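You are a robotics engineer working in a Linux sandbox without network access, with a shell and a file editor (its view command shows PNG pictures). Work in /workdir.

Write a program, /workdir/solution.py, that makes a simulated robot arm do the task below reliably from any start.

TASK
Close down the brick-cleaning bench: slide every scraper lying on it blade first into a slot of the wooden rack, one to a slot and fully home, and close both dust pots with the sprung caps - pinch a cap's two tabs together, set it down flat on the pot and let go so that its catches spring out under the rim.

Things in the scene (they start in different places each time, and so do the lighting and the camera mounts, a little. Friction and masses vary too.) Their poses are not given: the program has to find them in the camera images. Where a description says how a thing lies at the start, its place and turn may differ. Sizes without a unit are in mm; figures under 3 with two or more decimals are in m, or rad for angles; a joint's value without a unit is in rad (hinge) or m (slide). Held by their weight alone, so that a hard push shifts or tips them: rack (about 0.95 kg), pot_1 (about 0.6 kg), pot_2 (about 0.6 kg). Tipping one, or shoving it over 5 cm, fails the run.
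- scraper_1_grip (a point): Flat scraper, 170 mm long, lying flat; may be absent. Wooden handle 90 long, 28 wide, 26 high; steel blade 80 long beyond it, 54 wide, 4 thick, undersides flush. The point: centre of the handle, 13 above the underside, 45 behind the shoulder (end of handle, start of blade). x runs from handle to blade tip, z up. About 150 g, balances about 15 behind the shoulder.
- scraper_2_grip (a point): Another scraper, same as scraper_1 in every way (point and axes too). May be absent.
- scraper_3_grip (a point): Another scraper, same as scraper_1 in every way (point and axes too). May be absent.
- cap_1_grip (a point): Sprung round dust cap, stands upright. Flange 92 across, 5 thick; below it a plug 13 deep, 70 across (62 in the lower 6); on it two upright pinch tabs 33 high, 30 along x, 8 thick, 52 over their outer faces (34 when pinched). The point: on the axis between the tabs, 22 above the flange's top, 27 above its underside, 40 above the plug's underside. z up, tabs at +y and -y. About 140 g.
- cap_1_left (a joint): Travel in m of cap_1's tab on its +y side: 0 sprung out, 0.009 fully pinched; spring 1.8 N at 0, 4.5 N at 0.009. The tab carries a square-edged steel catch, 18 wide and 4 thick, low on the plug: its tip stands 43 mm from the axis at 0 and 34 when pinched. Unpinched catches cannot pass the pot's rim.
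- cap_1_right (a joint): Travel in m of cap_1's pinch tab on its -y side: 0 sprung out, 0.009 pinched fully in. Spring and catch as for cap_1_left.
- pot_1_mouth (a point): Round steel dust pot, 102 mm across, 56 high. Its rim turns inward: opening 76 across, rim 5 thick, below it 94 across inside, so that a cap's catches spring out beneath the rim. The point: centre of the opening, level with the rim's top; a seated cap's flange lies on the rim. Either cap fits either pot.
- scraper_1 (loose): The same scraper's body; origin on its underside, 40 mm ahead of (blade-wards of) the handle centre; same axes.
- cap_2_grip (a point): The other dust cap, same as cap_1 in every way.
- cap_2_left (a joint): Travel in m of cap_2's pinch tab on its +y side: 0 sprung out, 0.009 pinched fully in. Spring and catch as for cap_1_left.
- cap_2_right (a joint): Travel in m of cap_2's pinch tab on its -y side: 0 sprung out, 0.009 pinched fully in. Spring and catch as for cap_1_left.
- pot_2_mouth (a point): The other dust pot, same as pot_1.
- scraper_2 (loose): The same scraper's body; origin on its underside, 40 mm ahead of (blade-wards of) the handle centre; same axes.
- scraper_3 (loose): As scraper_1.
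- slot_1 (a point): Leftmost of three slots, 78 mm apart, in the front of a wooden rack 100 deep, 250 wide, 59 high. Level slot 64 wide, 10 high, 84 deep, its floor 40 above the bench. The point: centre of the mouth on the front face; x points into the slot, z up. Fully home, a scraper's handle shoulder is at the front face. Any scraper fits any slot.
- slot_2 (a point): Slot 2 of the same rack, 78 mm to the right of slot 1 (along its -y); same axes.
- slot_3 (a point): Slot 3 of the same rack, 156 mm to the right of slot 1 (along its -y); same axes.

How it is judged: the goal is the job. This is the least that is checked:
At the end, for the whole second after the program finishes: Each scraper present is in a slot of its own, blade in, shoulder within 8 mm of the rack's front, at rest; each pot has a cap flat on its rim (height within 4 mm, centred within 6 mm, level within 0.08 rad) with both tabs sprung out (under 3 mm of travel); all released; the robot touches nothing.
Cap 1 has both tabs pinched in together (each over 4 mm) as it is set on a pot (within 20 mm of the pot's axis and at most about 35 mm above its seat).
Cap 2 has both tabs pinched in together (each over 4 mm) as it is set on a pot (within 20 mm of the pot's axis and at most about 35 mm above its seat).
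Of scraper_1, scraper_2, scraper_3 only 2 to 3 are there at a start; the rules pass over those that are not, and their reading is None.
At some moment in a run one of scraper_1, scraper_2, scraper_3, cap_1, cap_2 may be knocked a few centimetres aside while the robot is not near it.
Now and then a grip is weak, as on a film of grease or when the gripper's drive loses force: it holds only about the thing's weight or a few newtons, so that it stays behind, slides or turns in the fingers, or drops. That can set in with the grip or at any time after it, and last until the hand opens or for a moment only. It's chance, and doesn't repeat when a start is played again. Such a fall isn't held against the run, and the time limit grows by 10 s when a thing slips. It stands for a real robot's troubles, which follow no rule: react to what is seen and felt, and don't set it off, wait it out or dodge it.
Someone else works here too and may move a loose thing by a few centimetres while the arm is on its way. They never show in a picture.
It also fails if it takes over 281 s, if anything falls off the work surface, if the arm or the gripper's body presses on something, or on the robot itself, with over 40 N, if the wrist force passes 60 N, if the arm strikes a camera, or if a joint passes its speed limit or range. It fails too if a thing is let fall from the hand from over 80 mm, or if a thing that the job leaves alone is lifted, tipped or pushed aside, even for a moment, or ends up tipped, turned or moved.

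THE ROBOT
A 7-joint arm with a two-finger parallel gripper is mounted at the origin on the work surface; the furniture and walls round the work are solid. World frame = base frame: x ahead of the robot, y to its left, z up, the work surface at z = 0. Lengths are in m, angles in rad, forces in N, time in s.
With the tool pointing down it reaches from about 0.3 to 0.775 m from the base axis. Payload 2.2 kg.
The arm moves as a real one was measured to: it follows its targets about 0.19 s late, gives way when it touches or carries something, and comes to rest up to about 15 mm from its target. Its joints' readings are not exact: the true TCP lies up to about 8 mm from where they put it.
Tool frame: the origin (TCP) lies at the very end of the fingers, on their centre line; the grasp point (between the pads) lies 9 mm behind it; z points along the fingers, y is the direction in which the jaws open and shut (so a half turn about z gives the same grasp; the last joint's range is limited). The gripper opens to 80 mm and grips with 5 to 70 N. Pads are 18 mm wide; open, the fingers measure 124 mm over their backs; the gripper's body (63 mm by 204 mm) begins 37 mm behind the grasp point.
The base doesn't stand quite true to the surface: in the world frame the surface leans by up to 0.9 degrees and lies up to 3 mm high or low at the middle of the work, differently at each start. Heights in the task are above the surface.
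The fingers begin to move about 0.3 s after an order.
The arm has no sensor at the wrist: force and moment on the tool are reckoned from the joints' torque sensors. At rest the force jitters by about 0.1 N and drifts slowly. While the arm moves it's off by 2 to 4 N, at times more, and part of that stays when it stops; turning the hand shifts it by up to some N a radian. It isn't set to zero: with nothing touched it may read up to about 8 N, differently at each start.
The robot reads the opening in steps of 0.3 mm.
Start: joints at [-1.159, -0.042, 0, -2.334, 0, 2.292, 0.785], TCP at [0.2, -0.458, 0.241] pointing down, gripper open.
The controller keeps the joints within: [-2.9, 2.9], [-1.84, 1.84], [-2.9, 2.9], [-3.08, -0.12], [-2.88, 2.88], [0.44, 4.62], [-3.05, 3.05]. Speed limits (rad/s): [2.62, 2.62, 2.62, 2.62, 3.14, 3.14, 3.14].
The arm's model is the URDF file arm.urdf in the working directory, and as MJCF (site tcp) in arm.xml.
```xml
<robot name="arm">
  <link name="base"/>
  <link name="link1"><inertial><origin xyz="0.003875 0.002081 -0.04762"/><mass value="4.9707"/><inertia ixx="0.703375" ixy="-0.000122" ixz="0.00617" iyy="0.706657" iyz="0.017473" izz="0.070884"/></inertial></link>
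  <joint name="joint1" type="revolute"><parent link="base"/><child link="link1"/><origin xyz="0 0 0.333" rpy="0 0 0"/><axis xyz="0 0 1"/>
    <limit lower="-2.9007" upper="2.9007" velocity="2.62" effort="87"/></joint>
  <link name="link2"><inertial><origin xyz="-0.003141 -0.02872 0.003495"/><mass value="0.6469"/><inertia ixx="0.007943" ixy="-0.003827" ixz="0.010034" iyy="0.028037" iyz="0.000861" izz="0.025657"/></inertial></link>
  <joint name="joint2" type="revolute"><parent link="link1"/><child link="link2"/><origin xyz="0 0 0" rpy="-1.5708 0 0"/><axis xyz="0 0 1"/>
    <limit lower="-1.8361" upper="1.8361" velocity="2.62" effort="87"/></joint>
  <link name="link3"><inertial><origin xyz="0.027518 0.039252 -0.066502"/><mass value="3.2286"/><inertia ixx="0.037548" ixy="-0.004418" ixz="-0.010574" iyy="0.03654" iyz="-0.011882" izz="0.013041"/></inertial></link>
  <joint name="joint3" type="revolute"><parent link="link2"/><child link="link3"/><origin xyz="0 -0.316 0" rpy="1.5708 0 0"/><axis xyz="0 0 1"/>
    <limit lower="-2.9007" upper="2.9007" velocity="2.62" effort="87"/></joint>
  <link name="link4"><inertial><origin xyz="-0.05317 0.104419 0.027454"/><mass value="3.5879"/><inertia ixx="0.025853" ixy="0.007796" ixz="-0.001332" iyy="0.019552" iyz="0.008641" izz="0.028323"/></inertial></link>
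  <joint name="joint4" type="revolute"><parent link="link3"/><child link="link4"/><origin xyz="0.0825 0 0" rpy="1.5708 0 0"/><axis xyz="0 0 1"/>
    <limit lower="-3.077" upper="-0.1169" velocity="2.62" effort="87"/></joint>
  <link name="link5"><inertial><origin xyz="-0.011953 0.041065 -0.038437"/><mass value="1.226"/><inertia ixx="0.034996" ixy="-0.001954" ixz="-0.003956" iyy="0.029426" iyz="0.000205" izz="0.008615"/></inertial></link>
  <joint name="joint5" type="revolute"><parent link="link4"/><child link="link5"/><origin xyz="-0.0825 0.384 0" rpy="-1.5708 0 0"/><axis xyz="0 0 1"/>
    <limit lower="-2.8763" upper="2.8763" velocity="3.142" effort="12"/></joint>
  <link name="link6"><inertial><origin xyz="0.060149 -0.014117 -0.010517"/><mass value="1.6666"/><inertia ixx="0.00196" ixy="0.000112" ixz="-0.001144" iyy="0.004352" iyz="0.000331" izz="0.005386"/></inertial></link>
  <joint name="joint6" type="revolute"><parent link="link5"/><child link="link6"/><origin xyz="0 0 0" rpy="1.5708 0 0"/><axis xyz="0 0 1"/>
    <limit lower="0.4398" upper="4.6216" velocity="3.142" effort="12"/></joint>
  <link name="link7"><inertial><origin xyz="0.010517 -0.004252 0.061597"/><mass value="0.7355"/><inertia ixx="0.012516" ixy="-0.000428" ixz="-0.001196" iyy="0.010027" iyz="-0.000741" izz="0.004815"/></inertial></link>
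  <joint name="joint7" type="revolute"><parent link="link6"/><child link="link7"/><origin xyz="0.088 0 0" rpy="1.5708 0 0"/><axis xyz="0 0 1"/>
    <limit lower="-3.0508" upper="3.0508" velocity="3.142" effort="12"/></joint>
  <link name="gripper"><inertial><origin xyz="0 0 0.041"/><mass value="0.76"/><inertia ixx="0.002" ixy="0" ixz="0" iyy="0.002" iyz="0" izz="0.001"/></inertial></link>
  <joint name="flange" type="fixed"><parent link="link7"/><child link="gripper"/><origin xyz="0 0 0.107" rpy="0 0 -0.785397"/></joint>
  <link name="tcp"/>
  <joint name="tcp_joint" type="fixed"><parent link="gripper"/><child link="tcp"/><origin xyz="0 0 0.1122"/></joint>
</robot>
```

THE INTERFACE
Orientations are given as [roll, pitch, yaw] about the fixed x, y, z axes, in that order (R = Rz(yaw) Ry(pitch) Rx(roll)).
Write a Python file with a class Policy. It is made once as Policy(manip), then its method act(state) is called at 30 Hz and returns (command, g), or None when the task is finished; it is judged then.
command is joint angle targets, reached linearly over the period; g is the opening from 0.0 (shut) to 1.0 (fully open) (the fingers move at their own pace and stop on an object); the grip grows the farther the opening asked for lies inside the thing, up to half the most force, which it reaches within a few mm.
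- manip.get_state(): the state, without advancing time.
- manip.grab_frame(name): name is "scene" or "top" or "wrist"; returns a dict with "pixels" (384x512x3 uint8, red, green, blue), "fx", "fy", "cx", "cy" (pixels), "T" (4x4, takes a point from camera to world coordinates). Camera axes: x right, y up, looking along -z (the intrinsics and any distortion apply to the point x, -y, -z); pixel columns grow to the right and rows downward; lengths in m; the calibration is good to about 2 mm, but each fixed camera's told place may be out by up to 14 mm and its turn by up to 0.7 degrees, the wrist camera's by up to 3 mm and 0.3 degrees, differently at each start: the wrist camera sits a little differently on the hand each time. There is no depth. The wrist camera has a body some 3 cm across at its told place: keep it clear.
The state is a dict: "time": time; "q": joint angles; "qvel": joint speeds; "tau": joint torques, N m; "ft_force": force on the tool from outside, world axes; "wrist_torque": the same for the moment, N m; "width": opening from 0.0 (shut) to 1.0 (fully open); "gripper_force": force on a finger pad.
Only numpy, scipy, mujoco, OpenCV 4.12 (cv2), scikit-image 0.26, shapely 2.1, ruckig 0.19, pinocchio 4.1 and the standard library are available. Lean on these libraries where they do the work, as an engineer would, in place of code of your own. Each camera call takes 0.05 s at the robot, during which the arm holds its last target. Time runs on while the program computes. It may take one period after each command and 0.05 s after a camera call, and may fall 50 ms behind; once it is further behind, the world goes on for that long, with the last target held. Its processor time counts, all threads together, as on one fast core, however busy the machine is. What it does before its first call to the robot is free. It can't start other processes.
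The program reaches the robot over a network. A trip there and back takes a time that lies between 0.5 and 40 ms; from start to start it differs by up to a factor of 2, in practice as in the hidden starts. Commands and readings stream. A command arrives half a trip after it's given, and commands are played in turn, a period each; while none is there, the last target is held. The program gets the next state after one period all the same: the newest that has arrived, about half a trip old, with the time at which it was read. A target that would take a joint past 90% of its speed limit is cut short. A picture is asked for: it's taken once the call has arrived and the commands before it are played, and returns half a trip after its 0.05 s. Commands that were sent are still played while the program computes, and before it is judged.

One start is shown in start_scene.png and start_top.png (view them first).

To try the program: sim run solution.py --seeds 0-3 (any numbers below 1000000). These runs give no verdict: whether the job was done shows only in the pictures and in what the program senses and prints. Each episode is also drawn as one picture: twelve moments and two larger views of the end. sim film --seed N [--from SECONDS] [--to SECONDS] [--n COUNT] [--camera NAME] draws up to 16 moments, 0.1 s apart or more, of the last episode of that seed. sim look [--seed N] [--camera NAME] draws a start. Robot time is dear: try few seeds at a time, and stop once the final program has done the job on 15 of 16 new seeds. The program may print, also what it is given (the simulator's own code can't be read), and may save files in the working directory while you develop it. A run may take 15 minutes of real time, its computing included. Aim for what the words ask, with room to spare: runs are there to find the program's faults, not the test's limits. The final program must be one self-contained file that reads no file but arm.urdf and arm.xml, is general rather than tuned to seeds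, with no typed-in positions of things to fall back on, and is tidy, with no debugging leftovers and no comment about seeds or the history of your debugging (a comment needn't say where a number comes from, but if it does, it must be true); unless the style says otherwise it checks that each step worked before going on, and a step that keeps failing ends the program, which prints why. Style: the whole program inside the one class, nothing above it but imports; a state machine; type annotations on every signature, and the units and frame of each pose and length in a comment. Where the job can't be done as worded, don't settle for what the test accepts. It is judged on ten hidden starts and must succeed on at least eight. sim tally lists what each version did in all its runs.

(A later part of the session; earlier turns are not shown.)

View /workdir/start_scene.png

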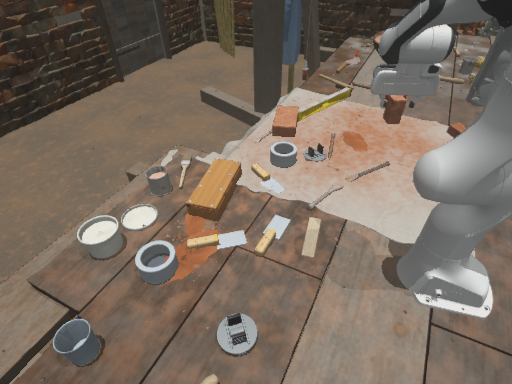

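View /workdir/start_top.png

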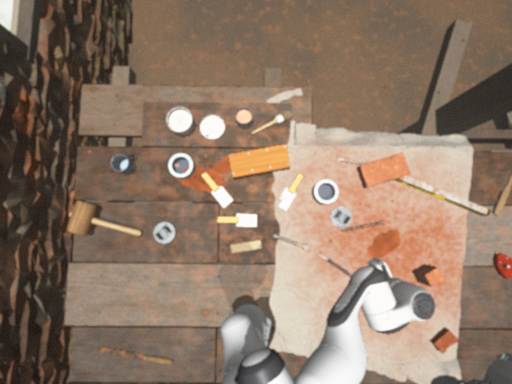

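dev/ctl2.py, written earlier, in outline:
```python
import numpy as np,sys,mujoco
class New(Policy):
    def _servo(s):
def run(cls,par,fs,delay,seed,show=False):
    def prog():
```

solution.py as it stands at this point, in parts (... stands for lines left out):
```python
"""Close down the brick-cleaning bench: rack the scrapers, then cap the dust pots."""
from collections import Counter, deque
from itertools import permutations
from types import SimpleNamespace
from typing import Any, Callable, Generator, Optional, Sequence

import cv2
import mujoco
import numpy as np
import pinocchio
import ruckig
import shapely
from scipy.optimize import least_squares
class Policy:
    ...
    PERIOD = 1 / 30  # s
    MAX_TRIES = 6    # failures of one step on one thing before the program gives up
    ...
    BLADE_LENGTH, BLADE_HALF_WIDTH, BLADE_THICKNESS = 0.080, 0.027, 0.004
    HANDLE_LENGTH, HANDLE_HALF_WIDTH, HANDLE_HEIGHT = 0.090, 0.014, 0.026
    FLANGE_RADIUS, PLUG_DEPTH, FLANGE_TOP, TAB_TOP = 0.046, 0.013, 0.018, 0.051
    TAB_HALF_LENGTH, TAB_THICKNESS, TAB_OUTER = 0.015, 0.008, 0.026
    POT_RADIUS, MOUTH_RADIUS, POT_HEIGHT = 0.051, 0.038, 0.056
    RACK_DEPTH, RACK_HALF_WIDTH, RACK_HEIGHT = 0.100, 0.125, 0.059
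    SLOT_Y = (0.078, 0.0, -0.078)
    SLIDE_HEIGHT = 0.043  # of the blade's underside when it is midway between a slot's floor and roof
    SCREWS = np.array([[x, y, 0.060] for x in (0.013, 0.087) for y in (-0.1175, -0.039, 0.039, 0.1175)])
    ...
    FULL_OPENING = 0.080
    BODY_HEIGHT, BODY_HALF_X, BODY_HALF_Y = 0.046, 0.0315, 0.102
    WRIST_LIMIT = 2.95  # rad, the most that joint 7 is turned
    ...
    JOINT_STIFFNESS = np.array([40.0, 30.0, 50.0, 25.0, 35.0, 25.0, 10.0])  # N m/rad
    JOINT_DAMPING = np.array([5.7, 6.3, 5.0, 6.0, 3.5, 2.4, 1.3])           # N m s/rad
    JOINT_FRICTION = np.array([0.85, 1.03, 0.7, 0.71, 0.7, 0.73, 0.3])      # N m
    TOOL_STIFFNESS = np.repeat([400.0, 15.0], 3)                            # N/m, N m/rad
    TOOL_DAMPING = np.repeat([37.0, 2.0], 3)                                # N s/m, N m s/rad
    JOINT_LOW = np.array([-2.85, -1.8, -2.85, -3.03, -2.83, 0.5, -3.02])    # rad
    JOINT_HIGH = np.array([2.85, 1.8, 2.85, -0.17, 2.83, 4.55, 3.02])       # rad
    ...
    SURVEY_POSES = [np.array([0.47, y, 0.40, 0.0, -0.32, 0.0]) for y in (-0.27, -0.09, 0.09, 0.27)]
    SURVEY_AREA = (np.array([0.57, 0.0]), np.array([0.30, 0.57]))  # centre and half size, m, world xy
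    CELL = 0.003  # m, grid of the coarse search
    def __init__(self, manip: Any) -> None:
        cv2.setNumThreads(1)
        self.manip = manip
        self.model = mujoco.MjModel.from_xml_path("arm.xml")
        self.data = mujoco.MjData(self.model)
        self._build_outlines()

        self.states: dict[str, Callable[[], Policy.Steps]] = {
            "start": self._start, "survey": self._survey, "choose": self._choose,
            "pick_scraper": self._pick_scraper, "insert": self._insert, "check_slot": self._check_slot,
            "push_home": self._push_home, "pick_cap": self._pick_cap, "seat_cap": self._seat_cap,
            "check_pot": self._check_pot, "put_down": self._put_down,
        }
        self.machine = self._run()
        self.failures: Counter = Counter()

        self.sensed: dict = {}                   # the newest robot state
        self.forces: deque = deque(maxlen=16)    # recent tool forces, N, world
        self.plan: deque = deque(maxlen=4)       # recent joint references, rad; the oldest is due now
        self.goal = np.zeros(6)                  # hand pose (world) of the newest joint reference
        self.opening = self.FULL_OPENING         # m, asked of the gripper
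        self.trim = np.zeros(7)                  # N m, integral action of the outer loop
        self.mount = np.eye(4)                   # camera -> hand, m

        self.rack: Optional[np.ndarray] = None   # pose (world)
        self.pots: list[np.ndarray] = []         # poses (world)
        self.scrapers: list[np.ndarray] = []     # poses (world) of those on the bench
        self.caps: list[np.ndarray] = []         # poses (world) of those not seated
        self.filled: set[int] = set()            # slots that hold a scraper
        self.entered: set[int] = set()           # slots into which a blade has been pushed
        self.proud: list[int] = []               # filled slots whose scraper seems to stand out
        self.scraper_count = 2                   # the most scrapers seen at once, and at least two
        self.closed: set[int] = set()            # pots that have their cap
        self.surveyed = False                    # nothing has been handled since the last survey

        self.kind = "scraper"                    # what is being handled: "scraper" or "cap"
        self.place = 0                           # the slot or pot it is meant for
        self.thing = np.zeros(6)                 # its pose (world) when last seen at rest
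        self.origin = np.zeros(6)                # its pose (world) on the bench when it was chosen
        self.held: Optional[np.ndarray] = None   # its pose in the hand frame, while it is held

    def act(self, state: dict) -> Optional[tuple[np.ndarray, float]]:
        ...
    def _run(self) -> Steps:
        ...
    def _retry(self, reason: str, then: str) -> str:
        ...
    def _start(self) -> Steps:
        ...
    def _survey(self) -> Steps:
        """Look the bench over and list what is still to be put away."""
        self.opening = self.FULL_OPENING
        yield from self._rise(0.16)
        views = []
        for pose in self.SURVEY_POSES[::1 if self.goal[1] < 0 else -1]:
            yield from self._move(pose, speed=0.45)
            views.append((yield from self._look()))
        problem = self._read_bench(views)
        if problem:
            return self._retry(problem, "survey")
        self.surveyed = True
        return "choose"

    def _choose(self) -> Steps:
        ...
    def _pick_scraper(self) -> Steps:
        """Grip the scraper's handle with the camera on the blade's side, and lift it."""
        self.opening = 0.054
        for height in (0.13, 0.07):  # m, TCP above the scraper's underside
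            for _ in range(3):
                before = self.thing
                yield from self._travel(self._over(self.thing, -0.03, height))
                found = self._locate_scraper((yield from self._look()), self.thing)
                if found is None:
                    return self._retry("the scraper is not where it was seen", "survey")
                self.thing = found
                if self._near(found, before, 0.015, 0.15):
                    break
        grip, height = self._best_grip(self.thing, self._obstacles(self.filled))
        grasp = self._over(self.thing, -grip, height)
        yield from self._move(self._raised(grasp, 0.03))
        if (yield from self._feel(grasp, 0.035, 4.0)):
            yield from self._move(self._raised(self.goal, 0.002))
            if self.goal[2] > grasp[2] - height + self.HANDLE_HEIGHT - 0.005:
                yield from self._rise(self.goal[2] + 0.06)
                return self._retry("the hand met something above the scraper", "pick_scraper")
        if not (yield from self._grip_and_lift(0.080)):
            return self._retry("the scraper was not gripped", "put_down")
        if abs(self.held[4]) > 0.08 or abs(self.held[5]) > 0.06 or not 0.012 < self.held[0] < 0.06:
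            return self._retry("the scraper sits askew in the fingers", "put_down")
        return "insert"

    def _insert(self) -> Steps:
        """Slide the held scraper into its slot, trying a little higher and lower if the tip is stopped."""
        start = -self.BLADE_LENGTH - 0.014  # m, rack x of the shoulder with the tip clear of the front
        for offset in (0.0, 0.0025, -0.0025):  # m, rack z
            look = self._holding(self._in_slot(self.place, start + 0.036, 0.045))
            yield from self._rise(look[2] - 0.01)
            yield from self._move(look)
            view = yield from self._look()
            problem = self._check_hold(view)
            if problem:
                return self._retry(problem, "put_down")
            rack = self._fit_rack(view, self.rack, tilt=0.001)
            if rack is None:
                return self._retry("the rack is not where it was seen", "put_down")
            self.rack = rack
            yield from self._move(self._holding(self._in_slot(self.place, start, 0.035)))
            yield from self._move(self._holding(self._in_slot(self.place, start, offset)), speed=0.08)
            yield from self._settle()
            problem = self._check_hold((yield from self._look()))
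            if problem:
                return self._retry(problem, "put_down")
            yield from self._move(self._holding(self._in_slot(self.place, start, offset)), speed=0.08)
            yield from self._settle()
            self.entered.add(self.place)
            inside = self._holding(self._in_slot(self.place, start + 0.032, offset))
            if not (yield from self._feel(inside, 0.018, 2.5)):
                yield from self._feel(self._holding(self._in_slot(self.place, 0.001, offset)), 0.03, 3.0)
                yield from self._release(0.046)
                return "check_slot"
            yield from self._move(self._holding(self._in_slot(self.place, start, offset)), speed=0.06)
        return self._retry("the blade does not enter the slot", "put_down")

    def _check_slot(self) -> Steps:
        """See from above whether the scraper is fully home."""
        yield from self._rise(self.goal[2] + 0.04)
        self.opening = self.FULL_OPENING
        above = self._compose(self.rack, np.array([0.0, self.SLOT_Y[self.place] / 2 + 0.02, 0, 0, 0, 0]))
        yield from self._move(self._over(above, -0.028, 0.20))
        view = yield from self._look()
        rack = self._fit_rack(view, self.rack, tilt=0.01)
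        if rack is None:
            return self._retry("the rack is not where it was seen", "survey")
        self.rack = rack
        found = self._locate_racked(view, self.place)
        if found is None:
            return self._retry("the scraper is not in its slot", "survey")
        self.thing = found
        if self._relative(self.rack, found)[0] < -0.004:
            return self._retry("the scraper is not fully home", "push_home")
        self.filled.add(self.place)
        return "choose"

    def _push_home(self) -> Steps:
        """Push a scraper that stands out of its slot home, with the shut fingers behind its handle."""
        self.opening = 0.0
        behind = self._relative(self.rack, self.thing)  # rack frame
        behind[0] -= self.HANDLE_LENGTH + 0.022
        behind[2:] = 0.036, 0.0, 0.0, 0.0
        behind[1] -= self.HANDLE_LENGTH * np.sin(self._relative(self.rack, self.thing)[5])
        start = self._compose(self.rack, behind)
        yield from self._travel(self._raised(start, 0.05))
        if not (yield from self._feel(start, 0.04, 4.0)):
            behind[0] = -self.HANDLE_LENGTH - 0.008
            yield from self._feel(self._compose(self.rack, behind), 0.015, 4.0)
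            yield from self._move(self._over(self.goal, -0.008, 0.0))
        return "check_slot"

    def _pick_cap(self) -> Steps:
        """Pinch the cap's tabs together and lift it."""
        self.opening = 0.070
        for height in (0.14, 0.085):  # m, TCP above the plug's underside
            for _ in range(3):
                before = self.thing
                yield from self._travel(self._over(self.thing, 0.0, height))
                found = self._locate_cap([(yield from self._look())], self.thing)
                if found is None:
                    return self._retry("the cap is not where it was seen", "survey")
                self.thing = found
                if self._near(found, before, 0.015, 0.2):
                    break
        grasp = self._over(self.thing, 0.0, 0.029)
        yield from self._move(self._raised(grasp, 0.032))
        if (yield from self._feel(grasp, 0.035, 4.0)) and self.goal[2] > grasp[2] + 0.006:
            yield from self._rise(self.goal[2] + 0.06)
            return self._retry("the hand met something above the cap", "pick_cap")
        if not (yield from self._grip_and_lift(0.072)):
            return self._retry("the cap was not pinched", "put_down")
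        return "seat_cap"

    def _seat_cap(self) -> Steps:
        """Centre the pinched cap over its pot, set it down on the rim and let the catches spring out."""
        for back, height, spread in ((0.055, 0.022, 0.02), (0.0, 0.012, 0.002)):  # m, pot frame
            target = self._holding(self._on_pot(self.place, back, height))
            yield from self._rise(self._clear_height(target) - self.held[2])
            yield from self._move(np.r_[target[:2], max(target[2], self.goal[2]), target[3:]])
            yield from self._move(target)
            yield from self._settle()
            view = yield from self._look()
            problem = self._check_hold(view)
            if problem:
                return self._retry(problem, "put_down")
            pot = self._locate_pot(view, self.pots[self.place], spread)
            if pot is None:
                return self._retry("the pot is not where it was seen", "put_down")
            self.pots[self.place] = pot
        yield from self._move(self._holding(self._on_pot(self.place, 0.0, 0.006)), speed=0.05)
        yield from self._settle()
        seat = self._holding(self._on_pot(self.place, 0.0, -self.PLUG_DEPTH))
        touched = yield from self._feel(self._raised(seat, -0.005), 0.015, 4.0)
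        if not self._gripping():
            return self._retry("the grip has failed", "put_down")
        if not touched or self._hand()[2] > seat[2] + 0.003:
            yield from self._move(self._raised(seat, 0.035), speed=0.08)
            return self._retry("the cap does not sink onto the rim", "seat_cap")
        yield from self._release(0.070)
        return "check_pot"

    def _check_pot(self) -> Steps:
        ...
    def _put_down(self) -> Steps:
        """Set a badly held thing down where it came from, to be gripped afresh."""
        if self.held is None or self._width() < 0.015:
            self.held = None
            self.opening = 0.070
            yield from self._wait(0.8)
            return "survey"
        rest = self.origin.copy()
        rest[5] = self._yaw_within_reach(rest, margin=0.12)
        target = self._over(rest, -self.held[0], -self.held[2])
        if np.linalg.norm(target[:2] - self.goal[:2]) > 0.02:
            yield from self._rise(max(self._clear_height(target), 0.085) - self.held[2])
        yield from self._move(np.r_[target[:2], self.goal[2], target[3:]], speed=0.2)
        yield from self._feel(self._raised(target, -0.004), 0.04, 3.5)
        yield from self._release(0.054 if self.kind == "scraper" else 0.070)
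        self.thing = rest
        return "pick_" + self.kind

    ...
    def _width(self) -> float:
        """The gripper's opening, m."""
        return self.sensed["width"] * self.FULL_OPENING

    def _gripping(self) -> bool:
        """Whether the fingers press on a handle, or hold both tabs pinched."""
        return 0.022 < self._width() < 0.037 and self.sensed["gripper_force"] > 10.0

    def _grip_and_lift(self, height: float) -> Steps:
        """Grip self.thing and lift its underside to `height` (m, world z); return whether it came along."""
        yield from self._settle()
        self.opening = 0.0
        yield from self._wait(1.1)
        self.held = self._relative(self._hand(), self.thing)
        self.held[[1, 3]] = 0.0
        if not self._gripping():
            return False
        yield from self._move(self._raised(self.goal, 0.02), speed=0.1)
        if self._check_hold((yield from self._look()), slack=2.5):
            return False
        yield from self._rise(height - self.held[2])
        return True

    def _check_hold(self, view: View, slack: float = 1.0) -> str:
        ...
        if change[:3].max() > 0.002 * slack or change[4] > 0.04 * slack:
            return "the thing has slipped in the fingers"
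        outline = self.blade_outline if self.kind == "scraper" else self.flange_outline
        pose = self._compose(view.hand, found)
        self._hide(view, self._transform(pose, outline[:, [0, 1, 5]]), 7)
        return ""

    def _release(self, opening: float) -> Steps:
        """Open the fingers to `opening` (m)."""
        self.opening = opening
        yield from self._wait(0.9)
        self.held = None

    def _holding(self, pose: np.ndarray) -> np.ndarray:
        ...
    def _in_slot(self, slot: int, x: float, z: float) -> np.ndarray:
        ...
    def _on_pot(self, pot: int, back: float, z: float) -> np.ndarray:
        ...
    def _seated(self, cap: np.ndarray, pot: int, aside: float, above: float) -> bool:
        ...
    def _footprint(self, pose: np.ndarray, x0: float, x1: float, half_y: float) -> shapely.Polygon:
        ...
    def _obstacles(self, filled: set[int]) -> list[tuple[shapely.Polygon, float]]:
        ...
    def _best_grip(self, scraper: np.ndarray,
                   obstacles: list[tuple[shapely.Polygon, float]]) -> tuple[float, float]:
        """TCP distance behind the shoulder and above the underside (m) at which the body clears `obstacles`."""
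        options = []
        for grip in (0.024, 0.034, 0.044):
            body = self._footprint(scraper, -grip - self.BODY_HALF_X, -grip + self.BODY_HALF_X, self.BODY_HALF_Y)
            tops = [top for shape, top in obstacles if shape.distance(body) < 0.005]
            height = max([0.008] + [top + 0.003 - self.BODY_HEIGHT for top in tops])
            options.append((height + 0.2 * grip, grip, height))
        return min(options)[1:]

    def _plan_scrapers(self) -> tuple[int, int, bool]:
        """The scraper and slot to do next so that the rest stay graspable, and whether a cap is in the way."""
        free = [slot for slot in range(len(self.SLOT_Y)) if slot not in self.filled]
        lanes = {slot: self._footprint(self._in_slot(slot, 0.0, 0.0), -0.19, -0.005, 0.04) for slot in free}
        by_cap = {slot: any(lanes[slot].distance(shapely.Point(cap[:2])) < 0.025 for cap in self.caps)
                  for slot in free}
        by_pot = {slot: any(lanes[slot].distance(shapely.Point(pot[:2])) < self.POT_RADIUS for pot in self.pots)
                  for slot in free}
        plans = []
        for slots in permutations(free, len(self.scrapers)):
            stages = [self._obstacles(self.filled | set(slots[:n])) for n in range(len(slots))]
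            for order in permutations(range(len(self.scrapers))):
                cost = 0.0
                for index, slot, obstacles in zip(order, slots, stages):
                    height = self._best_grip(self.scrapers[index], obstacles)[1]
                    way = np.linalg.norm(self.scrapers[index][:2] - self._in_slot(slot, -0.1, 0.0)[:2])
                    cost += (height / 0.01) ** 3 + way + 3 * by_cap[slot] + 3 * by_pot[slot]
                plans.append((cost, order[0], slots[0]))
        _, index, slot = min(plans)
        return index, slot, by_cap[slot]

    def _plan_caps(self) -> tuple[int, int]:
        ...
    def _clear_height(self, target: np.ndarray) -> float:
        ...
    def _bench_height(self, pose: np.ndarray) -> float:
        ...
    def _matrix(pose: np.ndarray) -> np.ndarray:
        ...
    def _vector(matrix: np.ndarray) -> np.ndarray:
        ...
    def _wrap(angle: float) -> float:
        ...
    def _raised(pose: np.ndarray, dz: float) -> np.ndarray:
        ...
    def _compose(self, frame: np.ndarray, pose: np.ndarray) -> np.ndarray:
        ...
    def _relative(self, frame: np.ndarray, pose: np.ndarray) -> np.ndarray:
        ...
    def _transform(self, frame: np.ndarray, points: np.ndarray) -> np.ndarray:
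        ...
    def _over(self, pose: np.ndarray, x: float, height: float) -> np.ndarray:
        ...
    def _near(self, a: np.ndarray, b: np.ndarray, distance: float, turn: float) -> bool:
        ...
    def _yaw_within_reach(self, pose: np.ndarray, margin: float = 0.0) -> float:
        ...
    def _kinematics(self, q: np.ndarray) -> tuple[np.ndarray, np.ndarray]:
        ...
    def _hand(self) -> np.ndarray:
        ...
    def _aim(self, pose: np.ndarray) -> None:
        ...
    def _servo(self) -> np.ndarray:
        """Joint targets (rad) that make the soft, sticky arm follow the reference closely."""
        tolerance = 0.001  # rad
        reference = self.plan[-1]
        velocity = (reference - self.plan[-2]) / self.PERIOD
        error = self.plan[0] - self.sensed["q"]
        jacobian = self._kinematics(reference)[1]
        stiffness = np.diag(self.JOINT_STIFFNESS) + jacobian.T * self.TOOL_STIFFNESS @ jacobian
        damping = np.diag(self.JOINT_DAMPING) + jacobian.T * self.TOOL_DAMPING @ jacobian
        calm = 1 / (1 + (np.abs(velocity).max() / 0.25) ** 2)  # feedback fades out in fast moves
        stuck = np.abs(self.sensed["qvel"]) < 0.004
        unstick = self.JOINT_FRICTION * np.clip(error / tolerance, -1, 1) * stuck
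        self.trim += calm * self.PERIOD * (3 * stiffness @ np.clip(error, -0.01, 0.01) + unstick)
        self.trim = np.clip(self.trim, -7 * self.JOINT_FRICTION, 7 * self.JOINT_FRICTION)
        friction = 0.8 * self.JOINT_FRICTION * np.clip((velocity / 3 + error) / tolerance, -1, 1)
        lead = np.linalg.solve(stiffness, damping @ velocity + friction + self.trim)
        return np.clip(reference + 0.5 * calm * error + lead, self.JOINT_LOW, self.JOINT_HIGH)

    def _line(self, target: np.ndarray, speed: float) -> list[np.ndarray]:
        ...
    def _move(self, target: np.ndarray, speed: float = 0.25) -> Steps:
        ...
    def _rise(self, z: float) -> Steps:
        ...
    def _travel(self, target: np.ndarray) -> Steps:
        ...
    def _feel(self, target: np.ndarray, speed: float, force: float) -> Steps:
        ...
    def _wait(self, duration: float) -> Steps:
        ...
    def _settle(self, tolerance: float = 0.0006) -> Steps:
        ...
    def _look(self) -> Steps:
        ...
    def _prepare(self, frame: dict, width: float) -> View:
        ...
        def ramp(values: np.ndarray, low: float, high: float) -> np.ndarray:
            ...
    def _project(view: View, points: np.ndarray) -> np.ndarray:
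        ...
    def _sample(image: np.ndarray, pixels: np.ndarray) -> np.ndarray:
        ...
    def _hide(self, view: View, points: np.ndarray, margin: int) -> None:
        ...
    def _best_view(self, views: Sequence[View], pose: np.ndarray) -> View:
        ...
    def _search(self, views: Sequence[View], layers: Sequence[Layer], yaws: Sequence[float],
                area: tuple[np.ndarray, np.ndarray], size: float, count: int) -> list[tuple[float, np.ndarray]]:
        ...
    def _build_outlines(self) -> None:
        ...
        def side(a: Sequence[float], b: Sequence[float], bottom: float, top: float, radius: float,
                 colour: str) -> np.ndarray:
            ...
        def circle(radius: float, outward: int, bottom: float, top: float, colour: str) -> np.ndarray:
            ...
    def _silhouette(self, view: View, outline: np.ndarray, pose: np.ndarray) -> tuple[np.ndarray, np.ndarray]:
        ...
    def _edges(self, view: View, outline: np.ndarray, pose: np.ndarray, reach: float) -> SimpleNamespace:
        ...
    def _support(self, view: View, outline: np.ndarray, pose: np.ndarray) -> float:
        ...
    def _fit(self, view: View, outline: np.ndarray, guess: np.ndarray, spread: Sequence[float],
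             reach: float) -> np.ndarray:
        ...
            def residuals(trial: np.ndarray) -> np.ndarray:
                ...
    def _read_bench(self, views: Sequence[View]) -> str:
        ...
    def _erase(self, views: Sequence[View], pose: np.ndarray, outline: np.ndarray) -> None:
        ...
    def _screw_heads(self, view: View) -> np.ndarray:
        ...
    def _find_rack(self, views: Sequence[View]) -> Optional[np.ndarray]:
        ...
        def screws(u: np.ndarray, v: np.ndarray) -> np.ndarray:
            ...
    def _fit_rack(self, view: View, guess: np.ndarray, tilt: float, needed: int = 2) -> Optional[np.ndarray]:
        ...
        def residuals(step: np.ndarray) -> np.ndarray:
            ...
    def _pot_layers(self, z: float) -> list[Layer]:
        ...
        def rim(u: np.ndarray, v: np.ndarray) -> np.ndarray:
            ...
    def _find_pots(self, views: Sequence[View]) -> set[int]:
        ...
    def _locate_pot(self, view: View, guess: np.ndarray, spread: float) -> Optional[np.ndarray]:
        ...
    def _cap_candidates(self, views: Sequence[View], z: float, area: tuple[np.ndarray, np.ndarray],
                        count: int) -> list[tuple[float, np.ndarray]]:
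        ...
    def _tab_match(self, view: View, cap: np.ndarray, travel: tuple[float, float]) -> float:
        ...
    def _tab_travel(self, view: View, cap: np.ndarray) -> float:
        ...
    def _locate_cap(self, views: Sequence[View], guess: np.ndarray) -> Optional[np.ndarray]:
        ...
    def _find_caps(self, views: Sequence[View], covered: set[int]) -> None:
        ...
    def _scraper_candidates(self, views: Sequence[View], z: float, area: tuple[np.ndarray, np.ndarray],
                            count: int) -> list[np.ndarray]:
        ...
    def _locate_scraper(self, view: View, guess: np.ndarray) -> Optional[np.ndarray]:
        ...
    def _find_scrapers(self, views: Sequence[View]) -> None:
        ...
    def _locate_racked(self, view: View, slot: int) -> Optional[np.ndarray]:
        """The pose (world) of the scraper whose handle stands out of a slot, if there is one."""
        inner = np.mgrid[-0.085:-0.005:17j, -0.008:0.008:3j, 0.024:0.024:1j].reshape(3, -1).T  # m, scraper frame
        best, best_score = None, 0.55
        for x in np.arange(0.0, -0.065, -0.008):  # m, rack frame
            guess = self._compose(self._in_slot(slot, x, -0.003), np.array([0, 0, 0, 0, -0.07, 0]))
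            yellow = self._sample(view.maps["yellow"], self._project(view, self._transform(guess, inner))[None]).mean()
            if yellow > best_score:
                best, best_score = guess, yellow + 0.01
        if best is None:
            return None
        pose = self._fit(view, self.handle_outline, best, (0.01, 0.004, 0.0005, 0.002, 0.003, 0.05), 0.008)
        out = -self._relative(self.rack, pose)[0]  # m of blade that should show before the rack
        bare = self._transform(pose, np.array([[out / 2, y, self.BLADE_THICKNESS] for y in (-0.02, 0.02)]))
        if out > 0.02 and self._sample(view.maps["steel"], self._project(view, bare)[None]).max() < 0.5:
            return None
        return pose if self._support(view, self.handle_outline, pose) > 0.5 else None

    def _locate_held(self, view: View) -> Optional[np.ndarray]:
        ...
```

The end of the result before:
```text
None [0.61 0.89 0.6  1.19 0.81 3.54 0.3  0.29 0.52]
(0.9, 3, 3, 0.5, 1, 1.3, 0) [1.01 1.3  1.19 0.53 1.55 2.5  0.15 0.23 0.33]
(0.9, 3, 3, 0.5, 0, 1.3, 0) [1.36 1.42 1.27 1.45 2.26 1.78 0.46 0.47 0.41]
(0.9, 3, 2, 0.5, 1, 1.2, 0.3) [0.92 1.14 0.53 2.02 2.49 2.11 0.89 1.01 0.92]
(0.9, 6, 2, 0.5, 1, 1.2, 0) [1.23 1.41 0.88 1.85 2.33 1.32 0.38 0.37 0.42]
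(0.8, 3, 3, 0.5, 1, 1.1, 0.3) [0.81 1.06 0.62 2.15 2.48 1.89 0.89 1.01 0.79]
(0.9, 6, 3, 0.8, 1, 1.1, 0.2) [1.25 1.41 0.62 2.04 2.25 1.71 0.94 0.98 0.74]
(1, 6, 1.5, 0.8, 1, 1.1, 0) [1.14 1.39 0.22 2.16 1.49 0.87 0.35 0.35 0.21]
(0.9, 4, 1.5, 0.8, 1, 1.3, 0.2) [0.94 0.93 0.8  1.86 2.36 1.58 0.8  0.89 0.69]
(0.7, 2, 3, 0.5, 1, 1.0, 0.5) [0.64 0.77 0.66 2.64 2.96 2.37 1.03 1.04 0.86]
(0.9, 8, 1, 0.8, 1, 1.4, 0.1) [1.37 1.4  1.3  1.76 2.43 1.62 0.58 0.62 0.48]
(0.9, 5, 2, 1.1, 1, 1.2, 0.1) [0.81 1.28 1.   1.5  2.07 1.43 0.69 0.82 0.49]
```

```bash
cd /workdir; cat > dev/ctl3.py <<'EOF'
import os; os.environ['OMP_NUM_THREADS']='1'; os.environ['OPENBLAS_NUM_THREADS']='1'
from ctl2 import *
class N2(Policy):
    def _servo(s):
        ff,ks,ki,kp,km,ke,dec,cv,kd,tol=s.par; tol*=1e-3
        r=s.plan[-1]; v=(r-s.plan[-2])*30; a=(r-2*s.plan[-2]+s.plan[-3])*900; e=s.plan[0]-s.sensed['q']
        J=s._kinematics(r)[1]; mujoco.mj_makeM(s.model,s.data); Ma=np.zeros(7); mujoco.mj_mulM(s.model,s.data,Ma,a)
        K=np.diag(s.JOINT_STIFFNESS)+J.T*s.TOOL_STIFFNESS@J; D=np.diag(s.JOINT_DAMPING)+J.T*s.TOOL_DAMPING@J
        calm=1/(1+(np.abs(v).max()/cv)**2); stuck=np.abs(s.sensed['qvel'])<.004
        s.slide=np.clip((s.slide+ks/30*np.clip(e/tol,-1,1)*stuck)*np.where(stuck,1,np.exp(-dec)),-1,1)
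        s.trim+=calm/30*ki*K@np.clip(e,-.01,.01)
        fr=s.JOINT_FRICTION*(ff*np.clip(v/.003+ke*e/tol,-1,1)+s.slide)
        ev=(s.plan[1]-s.plan[0])*30-s.sensed['qvel']
        return r+kp*calm*e+kd*calm*ev+np.linalg.solve(K,D@v+km*Ma+fr+s.trim)
def ev(c):
    R=np.array([run(N2,c,fs,dl,i) for i,(fs,dl) in enumerate([(1,.1),(.85,.115),(1.2,.09),(1,.105)])])
    return 2*R[:,0].mean()+.5*R[:,1].mean()+2*R[:,2].mean(),R.T.ravel()
if __name__=='__main__':
    from multiprocessing import Pool
    pool=Pool(4); m=np.log([.8,2,3,.5,1,1,.3,.25,.02,1]); sd=np.array([.12,.6,.4,.5,.15,.7,.9,.5,.8,.4]); rng=np.random.default_rng(0)
    for g in range(9):
        Z=m+sd*rng.normal(size=(24,10)); Z[0]=m; r=pool.map(ev,np.exp(Z)); o=np.argsort([x[0] for x in r])[:6]
        print(np.exp(m),round(r[0][0],2),r[0][1],flush=True); m=Z[o].mean(0); sd=.7*sd+.3*Z[o].std(0)
EOF
time python dev/ctl3.py
```

```text
[0.8  2.   3.   0.5  1.   1.   0.3  0.25 0.02 1.  ] 1.86 [0.16 0.15 0.29 0.1  1.22 1.64 2.62 1.89 0.26 0.23 0.35 0.34]
[0.77 1.43 2.69 0.52 1.05 0.99 0.39 0.26 0.03 0.98] 1.76 [0.16 0.05 0.28 0.05 0.89 2.36 2.35 1.1  0.23 0.46 0.38 0.23]
[0.81 1.02 3.09 0.58 1.05 0.86 0.48 0.25 0.04 0.96] 1.39 [0.17 0.05 0.26 0.03 0.79 1.84 1.73 0.76 0.2  0.35 0.29 0.16]
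[0.83 0.85 3.17 0.54 1.02 0.96 0.48 0.24 0.04 1.18] 1.24 [0.17 0.11 0.25 0.05 0.72 1.24 1.39 0.94 0.19 0.19 0.24 0.19]
[0.84 0.55 3.27 0.69 1.03 0.84 0.61 0.22 0.04 1.31] 1.05 [0.17 0.12 0.24 0.07 0.82 0.84 1.   0.65 0.18 0.17 0.19 0.14]
[0.86 0.43 3.04 0.68 0.97 1.31 0.69 0.27 0.05 1.38] 0.91 [0.16 0.13 0.21 0.09 0.42 0.78 0.81 0.45 0.15 0.16 0.17 0.12]
[0.87 0.3  2.89 0.72 1.01 1.59 0.64 0.37 0.06 1.3 ] 0.77 [0.14 0.08 0.21 0.04 0.44 0.58 0.67 0.41 0.15 0.13 0.16 0.12]
[0.9  0.3  3.13 0.73 1.06 1.42 0.54 0.32 0.06 1.33] 0.71 [0.14 0.05 0.21 0.06 0.36 0.5  0.66 0.29 0.13 0.12 0.15 0.1 ]
[0.89 0.27 3.12 0.75 1.06 1.37 0.46 0.39 0.08 1.25] 0.72 [0.14 0.03 0.21 0.11 0.47 0.46 0.6  0.27 0.14 0.13 0.15 0.09]

real	3m45.290s
user	14m25.971s
sys	0m0.759s
```

```bash
cd /workdir; python - <<'EOF'
exec(open('dev/ed.py').read())
def between(a,b,new):
    i=s.index(a); j=s.index(b,i); rep(s[i:j],new)
between('        tolerance = 0.001  # rad','    def _line','''        tolerance = 0.0013  # rad
        due, next_due, previous, reference = self.plan
        velocity = (reference - previous) / self.PERIOD
        acceleration = (reference - 2 * previous + next_due) / self.PERIOD ** 2
        error = due - self.sensed["q"]
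        rate_error = (next_due - due) / self.PERIOD - self.sensed["qvel"]

        jacobian, inertial = self._kinematics(reference)[1], np.zeros(7)
        mujoco.mj_makeM(self.model, self.data)
        mujoco.mj_mulM(self.model, self.data, inertial, acceleration)
        stiffness = np.diag(self.JOINT_STIFFNESS) + jacobian.T * self.TOOL_STIFFNESS @ jacobian
        damping = np.diag(self.JOINT_DAMPING) + jacobian.T * self.TOOL_DAMPING @ jacobian

        calm = 1 / (1 + (np.abs(velocity).max() / 0.35) ** 2)  # feedback fades out in fast moves
        self.trim += calm * self.PERIOD * 3 * stiffness @ np.clip(error, -0.01, 0.01)
        self.trim = np.clip(self.trim, -7 * self.JOINT_FRICTION, 7 * self.JOINT_FRICTION)
        growing = np.clip(self.nudge + 0.5 * self.PERIOD * np.clip(error / tolerance, -1, 1), -1, 1)
        self.nudge = np.where(np.abs(self.sensed["qvel"]) < 0.004, growing, 0.6 * self.nudge)
        sliding = np.clip(velocity / 0.003 + 1.3 * error / tolerance, -1, 1)
        torque = inertial + damping @ velocity + self.JOINT_FRICTION * (0.87 * sliding + self.nudge) + self.trim
        target = reference + calm * (0.7 * error + 0.06 * rate_error) + np.linalg.solve(stiffness, torque)
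        return np.clip(target, self.JOINT_LOW, self.JOINT_HIGH)

''')
rep('''        self.mount = np.eye(4) ''','''        self.nudge = np.zeros(7)                 # extra push on stuck joints, as a share of their friction
        self.mount = np.eye(4) ''')
between('    def _insert(','    def _check_slot','''    def _insert(self) -> Steps:
        """Slide the held scraper into its slot, aiming a little higher or lower after each miss."""
        start = -self.BLADE_LENGTH - 0.014  # m, rack x of the shoulder with the tip clear of the front
        offset = (0.0, 0.0, 0.002, -0.002)[self.misses % 4]  # m, rack z
        # Seen from here, two screw heads show beside the blade.
        look = self._holding(self._compose(self._in_slot(min(self.place, 1), -0.046, 0.06),
                                           np.array([0.0, 0.012, 0.0, 0.0, 0.0, 0.0])))
        yield from self._rise(look[2] - 0.025)
        yield from self._move(look, speed=0.3)
        view = yield from self._look()
        problem = self._check_hold(view)
        if problem:
            return self._retry(problem, "put_down")
        rack = self._fit_rack(view, self.rack, tilt=0.001)
        if rack is None:
            self.stale = True
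            return self._retry("the rack is not where it was seen", "put_down")
        self.rack = rack

        yield from self._move(self._holding(self._in_slot(self.place, start, 0.035)))
        yield from self._move(self._holding(self._in_slot(self.place, start, offset)), speed=0.1)
        problem = self._check_hold((yield from self._look()))
        if problem:
            return self._retry(problem, "put_down")
        yield from self._move(self._holding(self._in_slot(self.place, start, offset)), speed=0.08)
        yield from self._settle()

        # The rack slides too easily for force alone to tell; stop where the camera first sees its top.
        self.entered.add(self.place)
        inside = self._holding(self._in_slot(self.place, self.held[0] - 0.079, offset))
        stopped = yield from self._feel(inside, 0.02, 2.2)
        if stopped or not self._blade_covered((yield from self._look())):
            self.misses += 1
            yield from self._move(self._holding(self._in_slot(self.place, start, offset)), speed=0.06)
            return self._retry("the blade does not enter the slot", "insert")
        self.misses = 0
        yield from self._slide_home(offset)
        return "check_slot"

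''')
between('    def _push_home(','    def _pick_cap','''    def _push_home(self) -> Steps:
        """Grip a scraper that hangs part way out of its slot, level it and slide it home."""
        self.opening = 0.046
        grasp = self._compose(self.thing, np.array([-0.024, 0.0, 0.010, 0.0, 0.0, 0.0]))
        yield from self._travel(self._raised(grasp, 0.045))
        yield from self._feel(grasp, 0.035, 4.0)
        if (yield from self._grip()):
            out = self._relative(self.rack, self.thing)[0]
            yield from self._move(self._holding(self._in_slot(self.place, out, -0.001)), speed=0.04)
            yield from self._slide_home(-0.001)
        else:
            yield from self._release(0.046)
        return "check_slot"

''')
rep('''    def _grip_and_lift(self, height: float) -> Steps:
        """Grip self.thing and lift its underside to `height` (m, world z); return whether it came along."""
        yield from self._settle()
        self.opening = 0.0
        yield from self._wait(1.1)
        self.held = self._relative(self._hand(), self.thing)
        self.held[[1, 3]] = 0.0
        if not self._gripping():
            return False
''','''    def _grip(self) -> Steps:
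        """Shut the fingers on self.thing; return whether they hold it."""
        yield from self._settle(0.001)
        self.opening = 0.0
        yield from self._wait(1.0)
        self.held = self._relative(self._hand(), self.thing)
        self.held[[1, 3]] = 0.0
        return self._gripping()

    def _grip_and_lift(self, height: float) -> Steps:
        """Grip self.thing and lift its underside to `height` (m, world z); return whether it came along."""
        if self.thing[2] < self._bench_height(self.thing) + 0.015:
            self.origin = self.thing
        if not (yield from self._grip()):
            return False
''')
rep('''    def _release(self''','''    def _blade_covered(self, view: View) -> bool:
        """Whether `view` shows the rack's wooden top, not steel, where the blade passes its front edge."""
        strip = np.mgrid[0.0025:0.0085:4j, -0.015:0.015:7j, 0:0:1j].reshape(3, -1).T  # m, rack frame
        strip += [0.0, self.SLOT_Y[self.place], self.RACK_HEIGHT]
        pixels = self._project(view, self._transform(self.rack, strip))
        pixels[:, 1] = np.clip(pixels[:, 1], 0.0, 12.0)
        return bool(self._sample(view.saturation, pixels[None]).mean() > 0.3)

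    def _slide_home(self, offset: float) -> Steps:
        """Slide the held scraper in until it just meets the rack, `offset` (m) above mid-slot, and let go."""
        yield from self._feel(self._holding(self._in_slot(self.place, -0.002, offset)), 0.035, 3.0)
        yield from self._release(0.046)

    def _release(self''')
rep("< -0.004:","< -0.005:")
between('        if self.held is None or self._width() < 0.015:','        rest = self.origin.copy()','''        if self._width() < 0.015:  # it has been lost already
            yield from self._release(0.054 if self.kind == "scraper" else 0.070)
            return "pick_" + self.kind if self._near(self.goal, self.thing, 0.07, 0.5) else "survey"
''')
rep('''        self.thing = rest
        return "pick_" + self.kind''','''        self.thing = rest
        return "survey" if self.stale else "pick_" + self.kind''')
rep('''        self.surveyed = True
''','''        self.surveyed, self.stale = True, False
''')
rep('''
        self.kind = "scraper"   ''','''        self.stale = False                       # the rack or a pot has moved since the last survey

        self.kind = "scraper"   ''')
rep('''        self.thing = np.zeros(6) ''','''        self.misses = 0                          # tries in a row in which the blade missed its slot
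        self.thing = np.zeros(6) ''')
rep("its pose (world) on the bench when it was chosen","its last pose (world) on the bench")
rep('''            if pot is None:
''','''            if pot is None:
                self.stale = True
''')
rep("for grip in (0.024, 0.034, 0.044):","for grip in (0.023, 0.032):")
rep("or not 0.012 < self.held[0] < 0.06","or not 0.015 < self.held[0] < 0.038")
rep('''            guess = self._compose(self._in_slot(slot, x, -0.003), np.array([0, 0, 0, 0, -0.07, 0]))
''','''            droop = 0.006 / (self.BLADE_LENGTH + x)  # rad: it tips until its tip meets the slot's roof
            guess = self._compose(self._in_slot(slot, x, -0.003 + x * droop), np.array([0, 0, 0, 0, -droop, 0]))
''')
rep("np.arange(0.0, -0.065, -0.008)","np.arange(0.0, -0.06, -0.008)")
between('        plans = []\n','        _, index, slot = min(plans)','''        heights = {(index, frozenset(done)): self._best_grip(scraper, self._obstacles(self.filled | set(done)))[1]
                   for index, scraper in enumerate(self.scrapers)
                   for count in range(len(self.scrapers)) for done in combinations(free, count)}
        plans = []
        for slots in permutations(free, len(self.scrapers)):
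            for order in permutations(range(len(self.scrapers))):
                cost = 0.0
                for turn, (index, slot) in enumerate(zip(order, slots)):
                    way = lanes[slot].distance(shapely.Point(self.scrapers[index][:2]))
                    cost += (heights[index, frozenset(slots[:turn])] / 0.01) ** 3 + way
                    cost += 3 * by_cap[slot] + 3 * by_pot[slot]
                plans.append((cost, order[0], slots[0]))
''')
rep("import permutations","import combinations, permutations")
EOF
cat >> dev/wrap.txt <<'EOF'
    def _blade_covered(s,v): r=super()._blade_covered(v); s.say('  covered',r,np.array([v.saturation[k,150:230].mean() for k in (0,6,12,18,24,30)])/100); return r
EOF
mkdir -p data/old; mv data/run_* data/old; cat solution.py dev/wrap.txt > dev/dbg.py; time sim run dev/dbg.py --seeds 3-4; tail -n 200 data/run_*.txt
```

```text
seed 3: stopped at 281.01 s: out of time (281.01 s, 11.59 s of it while the program computed)
  peaks (forces smoothed over 0.04 s; joint_speed as a share of its limit): {'wrist_N': 10.65, 'joint_speed': 0.57}; upsets: ['cap_2 knocked at 34.5 s', 'scraper_1 was moved 25 mm at 36.3 s']
  printed:
    data/run_22777784.pkl
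    Recovering at 48 s: the rack is not where it was seen.
    Recovering at 127 s: the pot is not where it was seen.
    Recovering at 156 s: the pot is not where it was seen.
    Recovering at 185 s: the pot is not where it was seen.
    Recovering at 215 s: the pot is not where it was seen.
    Recovering at 244 s: the pot is not where it was seen.
    Recovering at 273 s: the pot is not where it was seen.
seed 4: ran (101.5 s, 4.93 s of it while the program computed)
  peaks (forces smoothed over 0.04 s; joint_speed as a share of its limit): {'wrist_N': 9.29, 'joint_speed': 0.45}
  printed:
    data/run_22777784.pkl
    Recovering at 8 s: the rack was not found.
    Recovering at 14 s: the rack was not found.
    Recovering at 56 s: the rack is not where it was seen.
    Recovering at 71 s: the rack was not found.
    Recovering at 76 s: the rack was not found.
    Recovering at 82 s: the rack was not found.
    Recovering at 88 s: the rack was not found.
    Recovering at 94 s: the rack was not found.
    Giving up at 100 s: the rack was not found (6 times).
seed 3 drawn, picture: /workdir/pics/film_16_3.png
seed 4 drawn, picture: /workdir/pics/film_16_4.png
2 run
0.0 f-1 == start 0
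0.2 f0 == survey 0
7.8 f4   rack [619.9  69.2   4.9  -2.3  -0.7  37.9] 8
7.8 f4   bench 3 2 set() set()
7.8 f4 == choose 0
9.8 f4 == pick_scraper 0
13.0 f5   scr [ 487.1  121.9    0.2   -0.4    0.9 2596.3]
14.6 f6   scr [ 487.7  121.9   -0.6   -0.4    1.  2596.9]
17.7 f6   feel False [ 0.  0. -0.] [0.0, 0.2, 0.6]
19.8 f7   held [23.9  0.  -7.6 -0.  24.2  1.6] 27.6
20.7 f7 == insert 0
24.1 f8   held [23.6 -0.1 -7.6  0.1 27.6  3.7] 27.6
24.1 f8   rack [619.4  71.5   4.6  -2.3  -0.7  41.3] 2
26.2 f9   held [23.8 -0.1 -7.6  0.  27.   2.6] 27.6
29.7 f9   feel False [ 0.1  0.  -0. ] [0.0, -0.1, 0.4]
30.0 f10   covered True [6.7 6.7 6.7 6.6 6.6 6.7]
32.4 f10   feel False [-1.5 -0.1 -0.5] [-0.3, 0.1, -0.5]
33.3 f10 == check_slot 0
35.4 f11   rack [621.   69.4   3.7  -0.8 -13.5  28.4] 6
35.4 f11   racked 0 [ -1.7  78.4  39.7  -0.2 -75.3   7. ]
35.4 f11 == choose 0
35.5 f11 == pick_scraper 2
37.8 f12   scr [ 380.7 -162.3   -6.5    0.2   -0.5 1167.8]
39.1 f13   scr [ 382.6 -160.7   -3.7    0.1    0.3 1167. ]
40.7 f14   scr [ 381.3 -162.1   -5.3    0.    -2.  1168.5]
43.4 f14   feel False [ 0.1  0.1 -0. ] [0.1, 0.0, -0.2]
45.5 f15   held [23.4  0.1 -6.7 -0.  -3.4  2.8] 27.6
46.5 f15 == insert 2
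48.5 f16   held [23.8 -0.2 -6.2 -0.  -1.3  1.2] 27.6
48.5 f16   rack None 1
48.5 f16 RETRY the rack is not where it was seen
48.5 f16 == put_down 2
54.0 f16   feel True [ 1.3 -0.6  5.8] [-1.0, 0.6, 5.5]
54.9 f16 == survey 2
63.4 f20   rack [621.   69.6   4.4  -0.6  -3.8  29.6] 8
63.4 f20   racked 0 [ -2.   78.2  39.8   0.1 -83.4   0.7]
63.4 f20   bench 2 2 {0} set()
63.4 f20 == choose 2
65.4 f20 == pick_scraper 2
68.2 f21   scr [ 384.3 -162.7   -3.7    0.     0.6 1167. ]
69.7 f22   scr [ 383.3 -164.    -5.4    0.    -2.  1168.7]
72.5 f22   feel False [ 0.1 -0.  -0. ] [0.1, -0.3, 0.2]
74.6 f23   held [23.7  0.1 -6.6 -0.   0.4  4.6] 27.6
75.6 f23 == insert 2
77.9 f24   held [23.9 -0.2 -6.  -0.  -2.   0.8] 27.6
77.9 f24   rack [619.4  71.1   3.4  -0.5  -3.8  32.5] 2
80.3 f25   held [23.9 -0.1 -6.  -0.1 -1.   1.1] 27.6
83.3 f25   feel False [ 0.1 -0.2 -0. ] [0.1, 0.2, 0.0]
83.5 f26   covered True [6.4 6.4 6.4 6.4 6.5 6.7]
85.9 f26   feel False [-1.6 -0.1 -0.6] [0.1, -0.0, -0.2]
86.8 f26 == check_slot 2
89.0 f27   rack [621.6  68.7   3.   -3.8 -12.7  49.6] 6
89.0 f27   racked 2 [ -1.7 -77.2  39.7   1.4 -75.3 -22.7]
89.0 f27 == choose 2
89.1 f27 == pick_scraper 1
92.3 f28   scr [ 443.4  -29.6   -1.3   -0.3    0.8 2667.5]
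93.8 f29   scr [ 444.5  -29.4   -2.2   -0.3    0.8 2667.5]
96.6 f29   feel False [ 0.1  0.1 -0. ] [0.1, -0.1, 0.3]
98.6 f30   held [23.9  0.1 -7.5 -0.  22.9 -1. ] 27.6
99.6 f30 == insert 1
102.7 f31   held [23.8 -0.  -7.5  0.  26.9  1.1] 27.6
102.7 f31   rack [621.9  70.7   2.9  -3.8 -12.7  48.9] 2
104.8 f32   held [23.8 -0.  -7.6  0.1 29.4  2. ] 27.6
107.9 f32   feel False [ 0.1 -0.1 -0.1] [-0.2, -0.2, 0.0]
108.1 f33   covered True [6.8 6.8 6.8 6.7 6.8 6.8]
110.0 f33   feel True [-2.5 -0.1 -0.4] [-2.4, -0.3, 0.9]
110.9 f33 == check_slot 1
113.0 f34   rack [622.6  68.8   3.3  -4.5 -17.6  47.3] 8
113.0 f34   racked 1 [ -1.6   0.1  39.9   0.1 -83.3  -1.8]
113.0 f34 == choose 1
113.1 f34 == pick_cap 0
115.7 f35   cap [ 487.6  497.     2.6   -1.5   -1.2 2028.1] 0.0
116.9 f36   cap [ 486.7  497.4    3.    -1.2   -1.7 2027.6] 0.0
119.6 f36   feel False [-0.1  0.1  0. ] [-0.2, -0.4, -0.5]
121.6 f37   held [  0.3  -0.5 -30.3  -0.1  -1.5   0. ] 31.4
122.5 f37 == seat_cap 0
125.4 f38   held [  0.4  -0.5 -30.8  -0.2  -1.7   0. ] 31.4
125.4 f38   pot [654.6 286.9  61.1   0.   -0.   -0. ]
127.2 f39   held [  0.5  -0.4 -31.   -0.2  -1.9   0. ] 31.4
127.2 f39   pot None
127.2 f39 RETRY the pot is not where it was seen
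127.2 f39 == put_down 0
132.3 f39   feel True [0.2 0.4 2.7] [0.4, -0.1, 1.3]
133.2 f39 == survey 0
142.6 f43   rack [622.8  69.3   5.   -0.2  -2.5  45.1] 8
142.6 f43   racked 0 [ -1.8  78.1  39.8  -0.2 -83.4   3.9]
142.6 f43   racked 1 [ -1.7   0.2  39.8   0.3 -83.4  -3.3]
142.6 f43   racked 2 [ -1.9 -77.1  39.8   1.8 -75.1 -25.6]
142.6 f43   bench 0 2 {0, 1, 2} set()
142.6 f43 == choose 0
143.0 f43 == pick_cap 1
144.9 f44   cap [ 460.7 -330.5   -4.2   -1.    -1.1  250.8] 0.0
146.0 f45   cap [ 461.1 -329.7   -3.3   -0.8   -1.7  249.3] 0.0
148.7 f45   feel False [ 0.1  0.1 -0. ] [0.4, -0.5, 0.3]
150.7 f46   held [  0.1   0.1 -29.   -0.1  -1.1  -0.1] 31.4
151.6 f46 == seat_cap 1
153.7 f47   held [  0.2  -0.  -29.   -0.1  -1.5  -0.1] 31.4
153.7 f47   pot [ 582.  -258.3   57.    -0.    -0.     0. ]
155.9 f48   held [  0.2  -0.  -29.   -0.2  -1.9  -0.1] 31.4
155.9 f48   pot None
155.9 f48 RETRY the pot is not where it was seen
155.9 f48 == put_down 1
160.4 f48   feel True [ 0.6 -0.1  4.5] [0.4, -0.2, 0.7]
161.3 f48 == survey 1
169.6 f52   rack [622.8  69.4   5.4  -1.1  -4.   43.9] 8
169.6 f52   racked 0 [ -1.8  77.9  39.8  -0.3 -83.4   4.4]
169.6 f52   racked 1 [ -1.4   0.2  39.8   0.1 -83.4  -1.2]
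169.6 f52   racked 2 [ -1.7 -76.9  39.8   1.6 -83.4 -21.8]
169.6 f52   bench 0 2 {0, 1, 2} set()
169.6 f52 == choose 1
170.4 f52 == pick_cap 0
173.2 f53   cap [ 488.2  497.     2.5   -1.4   -1.1 2025.5] 0.0
174.3 f54   cap [ 487.4  497.4    3.    -1.2   -1.6 2026.2] 0.0
177.0 f54   feel False [ 0. -0.  0.] [-0.1, 0.8, -0.2]
179.0 f55   held [  0.5  -0.5 -30.4  -0.1  -1.7   0.4] 31.4
179.9 f55 == seat_cap 0
183.1 f56   held [  0.5  -0.5 -30.8  -0.2  -1.9   0.4] 31.4
183.1 f56   pot [654.6 286.9  61.1   0.   -0.   -0. ]
184.9 f57   held [  0.6  -0.5 -31.1  -0.2  -2.1   0.4] 31.4
184.9 f57   pot None
184.9 f57 RETRY the pot is not where it was seen
184.9 f57 == put_down 0
190.2 f57   feel True [0.7 0.6 2.5] [1.3, 0.2, 3.4]
191.1 f57 == survey 0
200.5 f61   rack [622.8  69.3   5.   -1.   -1.9  44.8] 8
200.5 f61   racked 0 [ -1.9  77.9  39.8  -0.1 -83.4   2.7]
200.5 f61   racked 1 [ -1.7   0.1  39.8   0.2 -83.4  -2.7]
200.5 f61   racked 2 [ -2.  -77.2  39.8   1.8 -75.1 -25.6]
200.5 f61   bench 0 2 {0, 1, 2} set()
200.5 f61 == choose 0
201.7 f61 == pick_cap 1
203.7 f62   cap [ 461.6 -331.4   -4.2   -1.1   -1.3  241.8] 0.0
204.9 f63   cap [ 462.  -330.6   -3.1   -1.    -1.9  247. ] 0.0
207.6 f63   feel False [ 0.1  0.1 -0. ] [0.0, 0.2, -0.1]
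209.6 f64   held [  0.1   0.1 -29.2  -0.1  -1.3   0.3] 31.4
210.5 f64 == seat_cap 1
212.9 f65   held [  0.1   0.  -29.3  -0.1  -1.7   0.3] 31.4
212.9 f65   pot [ 581.9 -258.4   57.1   -0.    -0.     0. ]
214.8 f66   held [  0.2  -0.  -29.4  -0.2  -2.    0.3] 31.4
214.8 f66   pot None
214.8 f66 RETRY the pot is not where it was seen
214.8 f66 == put_down 1
219.4 f66   feel True [ 1.  -0.7  4.1] [-0.4, 0.7, 3.3]
220.3 f66 == survey 1
228.7 f70   rack [622.8  69.3   5.4  -1.4  -4.2  44.7] 8
228.7 f70   racked 0 [ -1.8  78.   39.8  -0.3 -83.4   4. ]
228.7 f70   racked 1 [ -1.4   0.2  39.8   0.2 -83.4  -2. ]
228.7 f70   racked 2 [ -1.7 -76.8  39.8   1.7 -83.4 -22.8]
228.7 f70   bench 0 2 {0, 1, 2} set()
228.7 f70 == choose 1
229.3 f70 == pick_cap 0
232.1 f71   cap [ 489.7  497.7    2.7   -1.3   -1.3 2031.1] 0.0
233.2 f72   cap [ 488.9  498.1    3.1   -1.1   -1.6 2025. ] 0.0
235.9 f72   feel False [0. 0. 0.] [0.3, -0.4, 0.3]
237.9 f73   held [  0.3  -0.5 -30.5  -0.1  -1.4  -0.2] 31.4
238.8 f73 == seat_cap 0
241.8 f74   held [  0.5  -0.5 -30.9  -0.2  -1.5  -0.2] 31.4
241.8 f74   pot [654.6 286.9  61.    0.   -0.   -0. ]
243.6 f75   held [  0.5  -0.5 -31.2  -0.2  -1.8  -0.2] 31.4
243.6 f75   pot None
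243.6 f75 RETRY the pot is not where it was seen
243.6 f75 == put_down 0
248.9 f75   feel True [0.6 0.5 2.3] [-0.4, -0.0, 2.1]
249.8 f75 == survey 0
259.2 f79   rack [623.   69.3   4.8   0.6  -3.1  46. ] 8
259.2 f79   racked 0 [ -1.9  78.3  39.8  -0.2 -83.4   3.6]
259.2 f79   racked 1 [ -1.7   0.2  39.8   0.3 -83.4  -4. ]
259.2 f79   racked 2 [ -2.1 -77.2  39.8   2.  -83.4 -26. ]
259.2 f79   bench 0 2 {0, 1, 2} set()
259.2 f79 == choose 0
259.9 f79 == pick_cap 1
261.9 f80   cap [ 463.4 -333.    -4.    -0.6   -1.   244.3] 0.0
263.1 f81   cap [ 463.7 -332.3   -3.4   -1.    -1.8  245.3] 0.0
265.7 f81   feel False [ 0.1  0.1 -0. ] [-0.3, -0.1, 0.1]
267.7 f82   held [  0.    0.1 -28.9  -0.1  -1.3   0.1] 31.4
268.6 f82 == seat_cap 1

real	8m54.375s
user	0m0.037s
sys	0m0.008s
```

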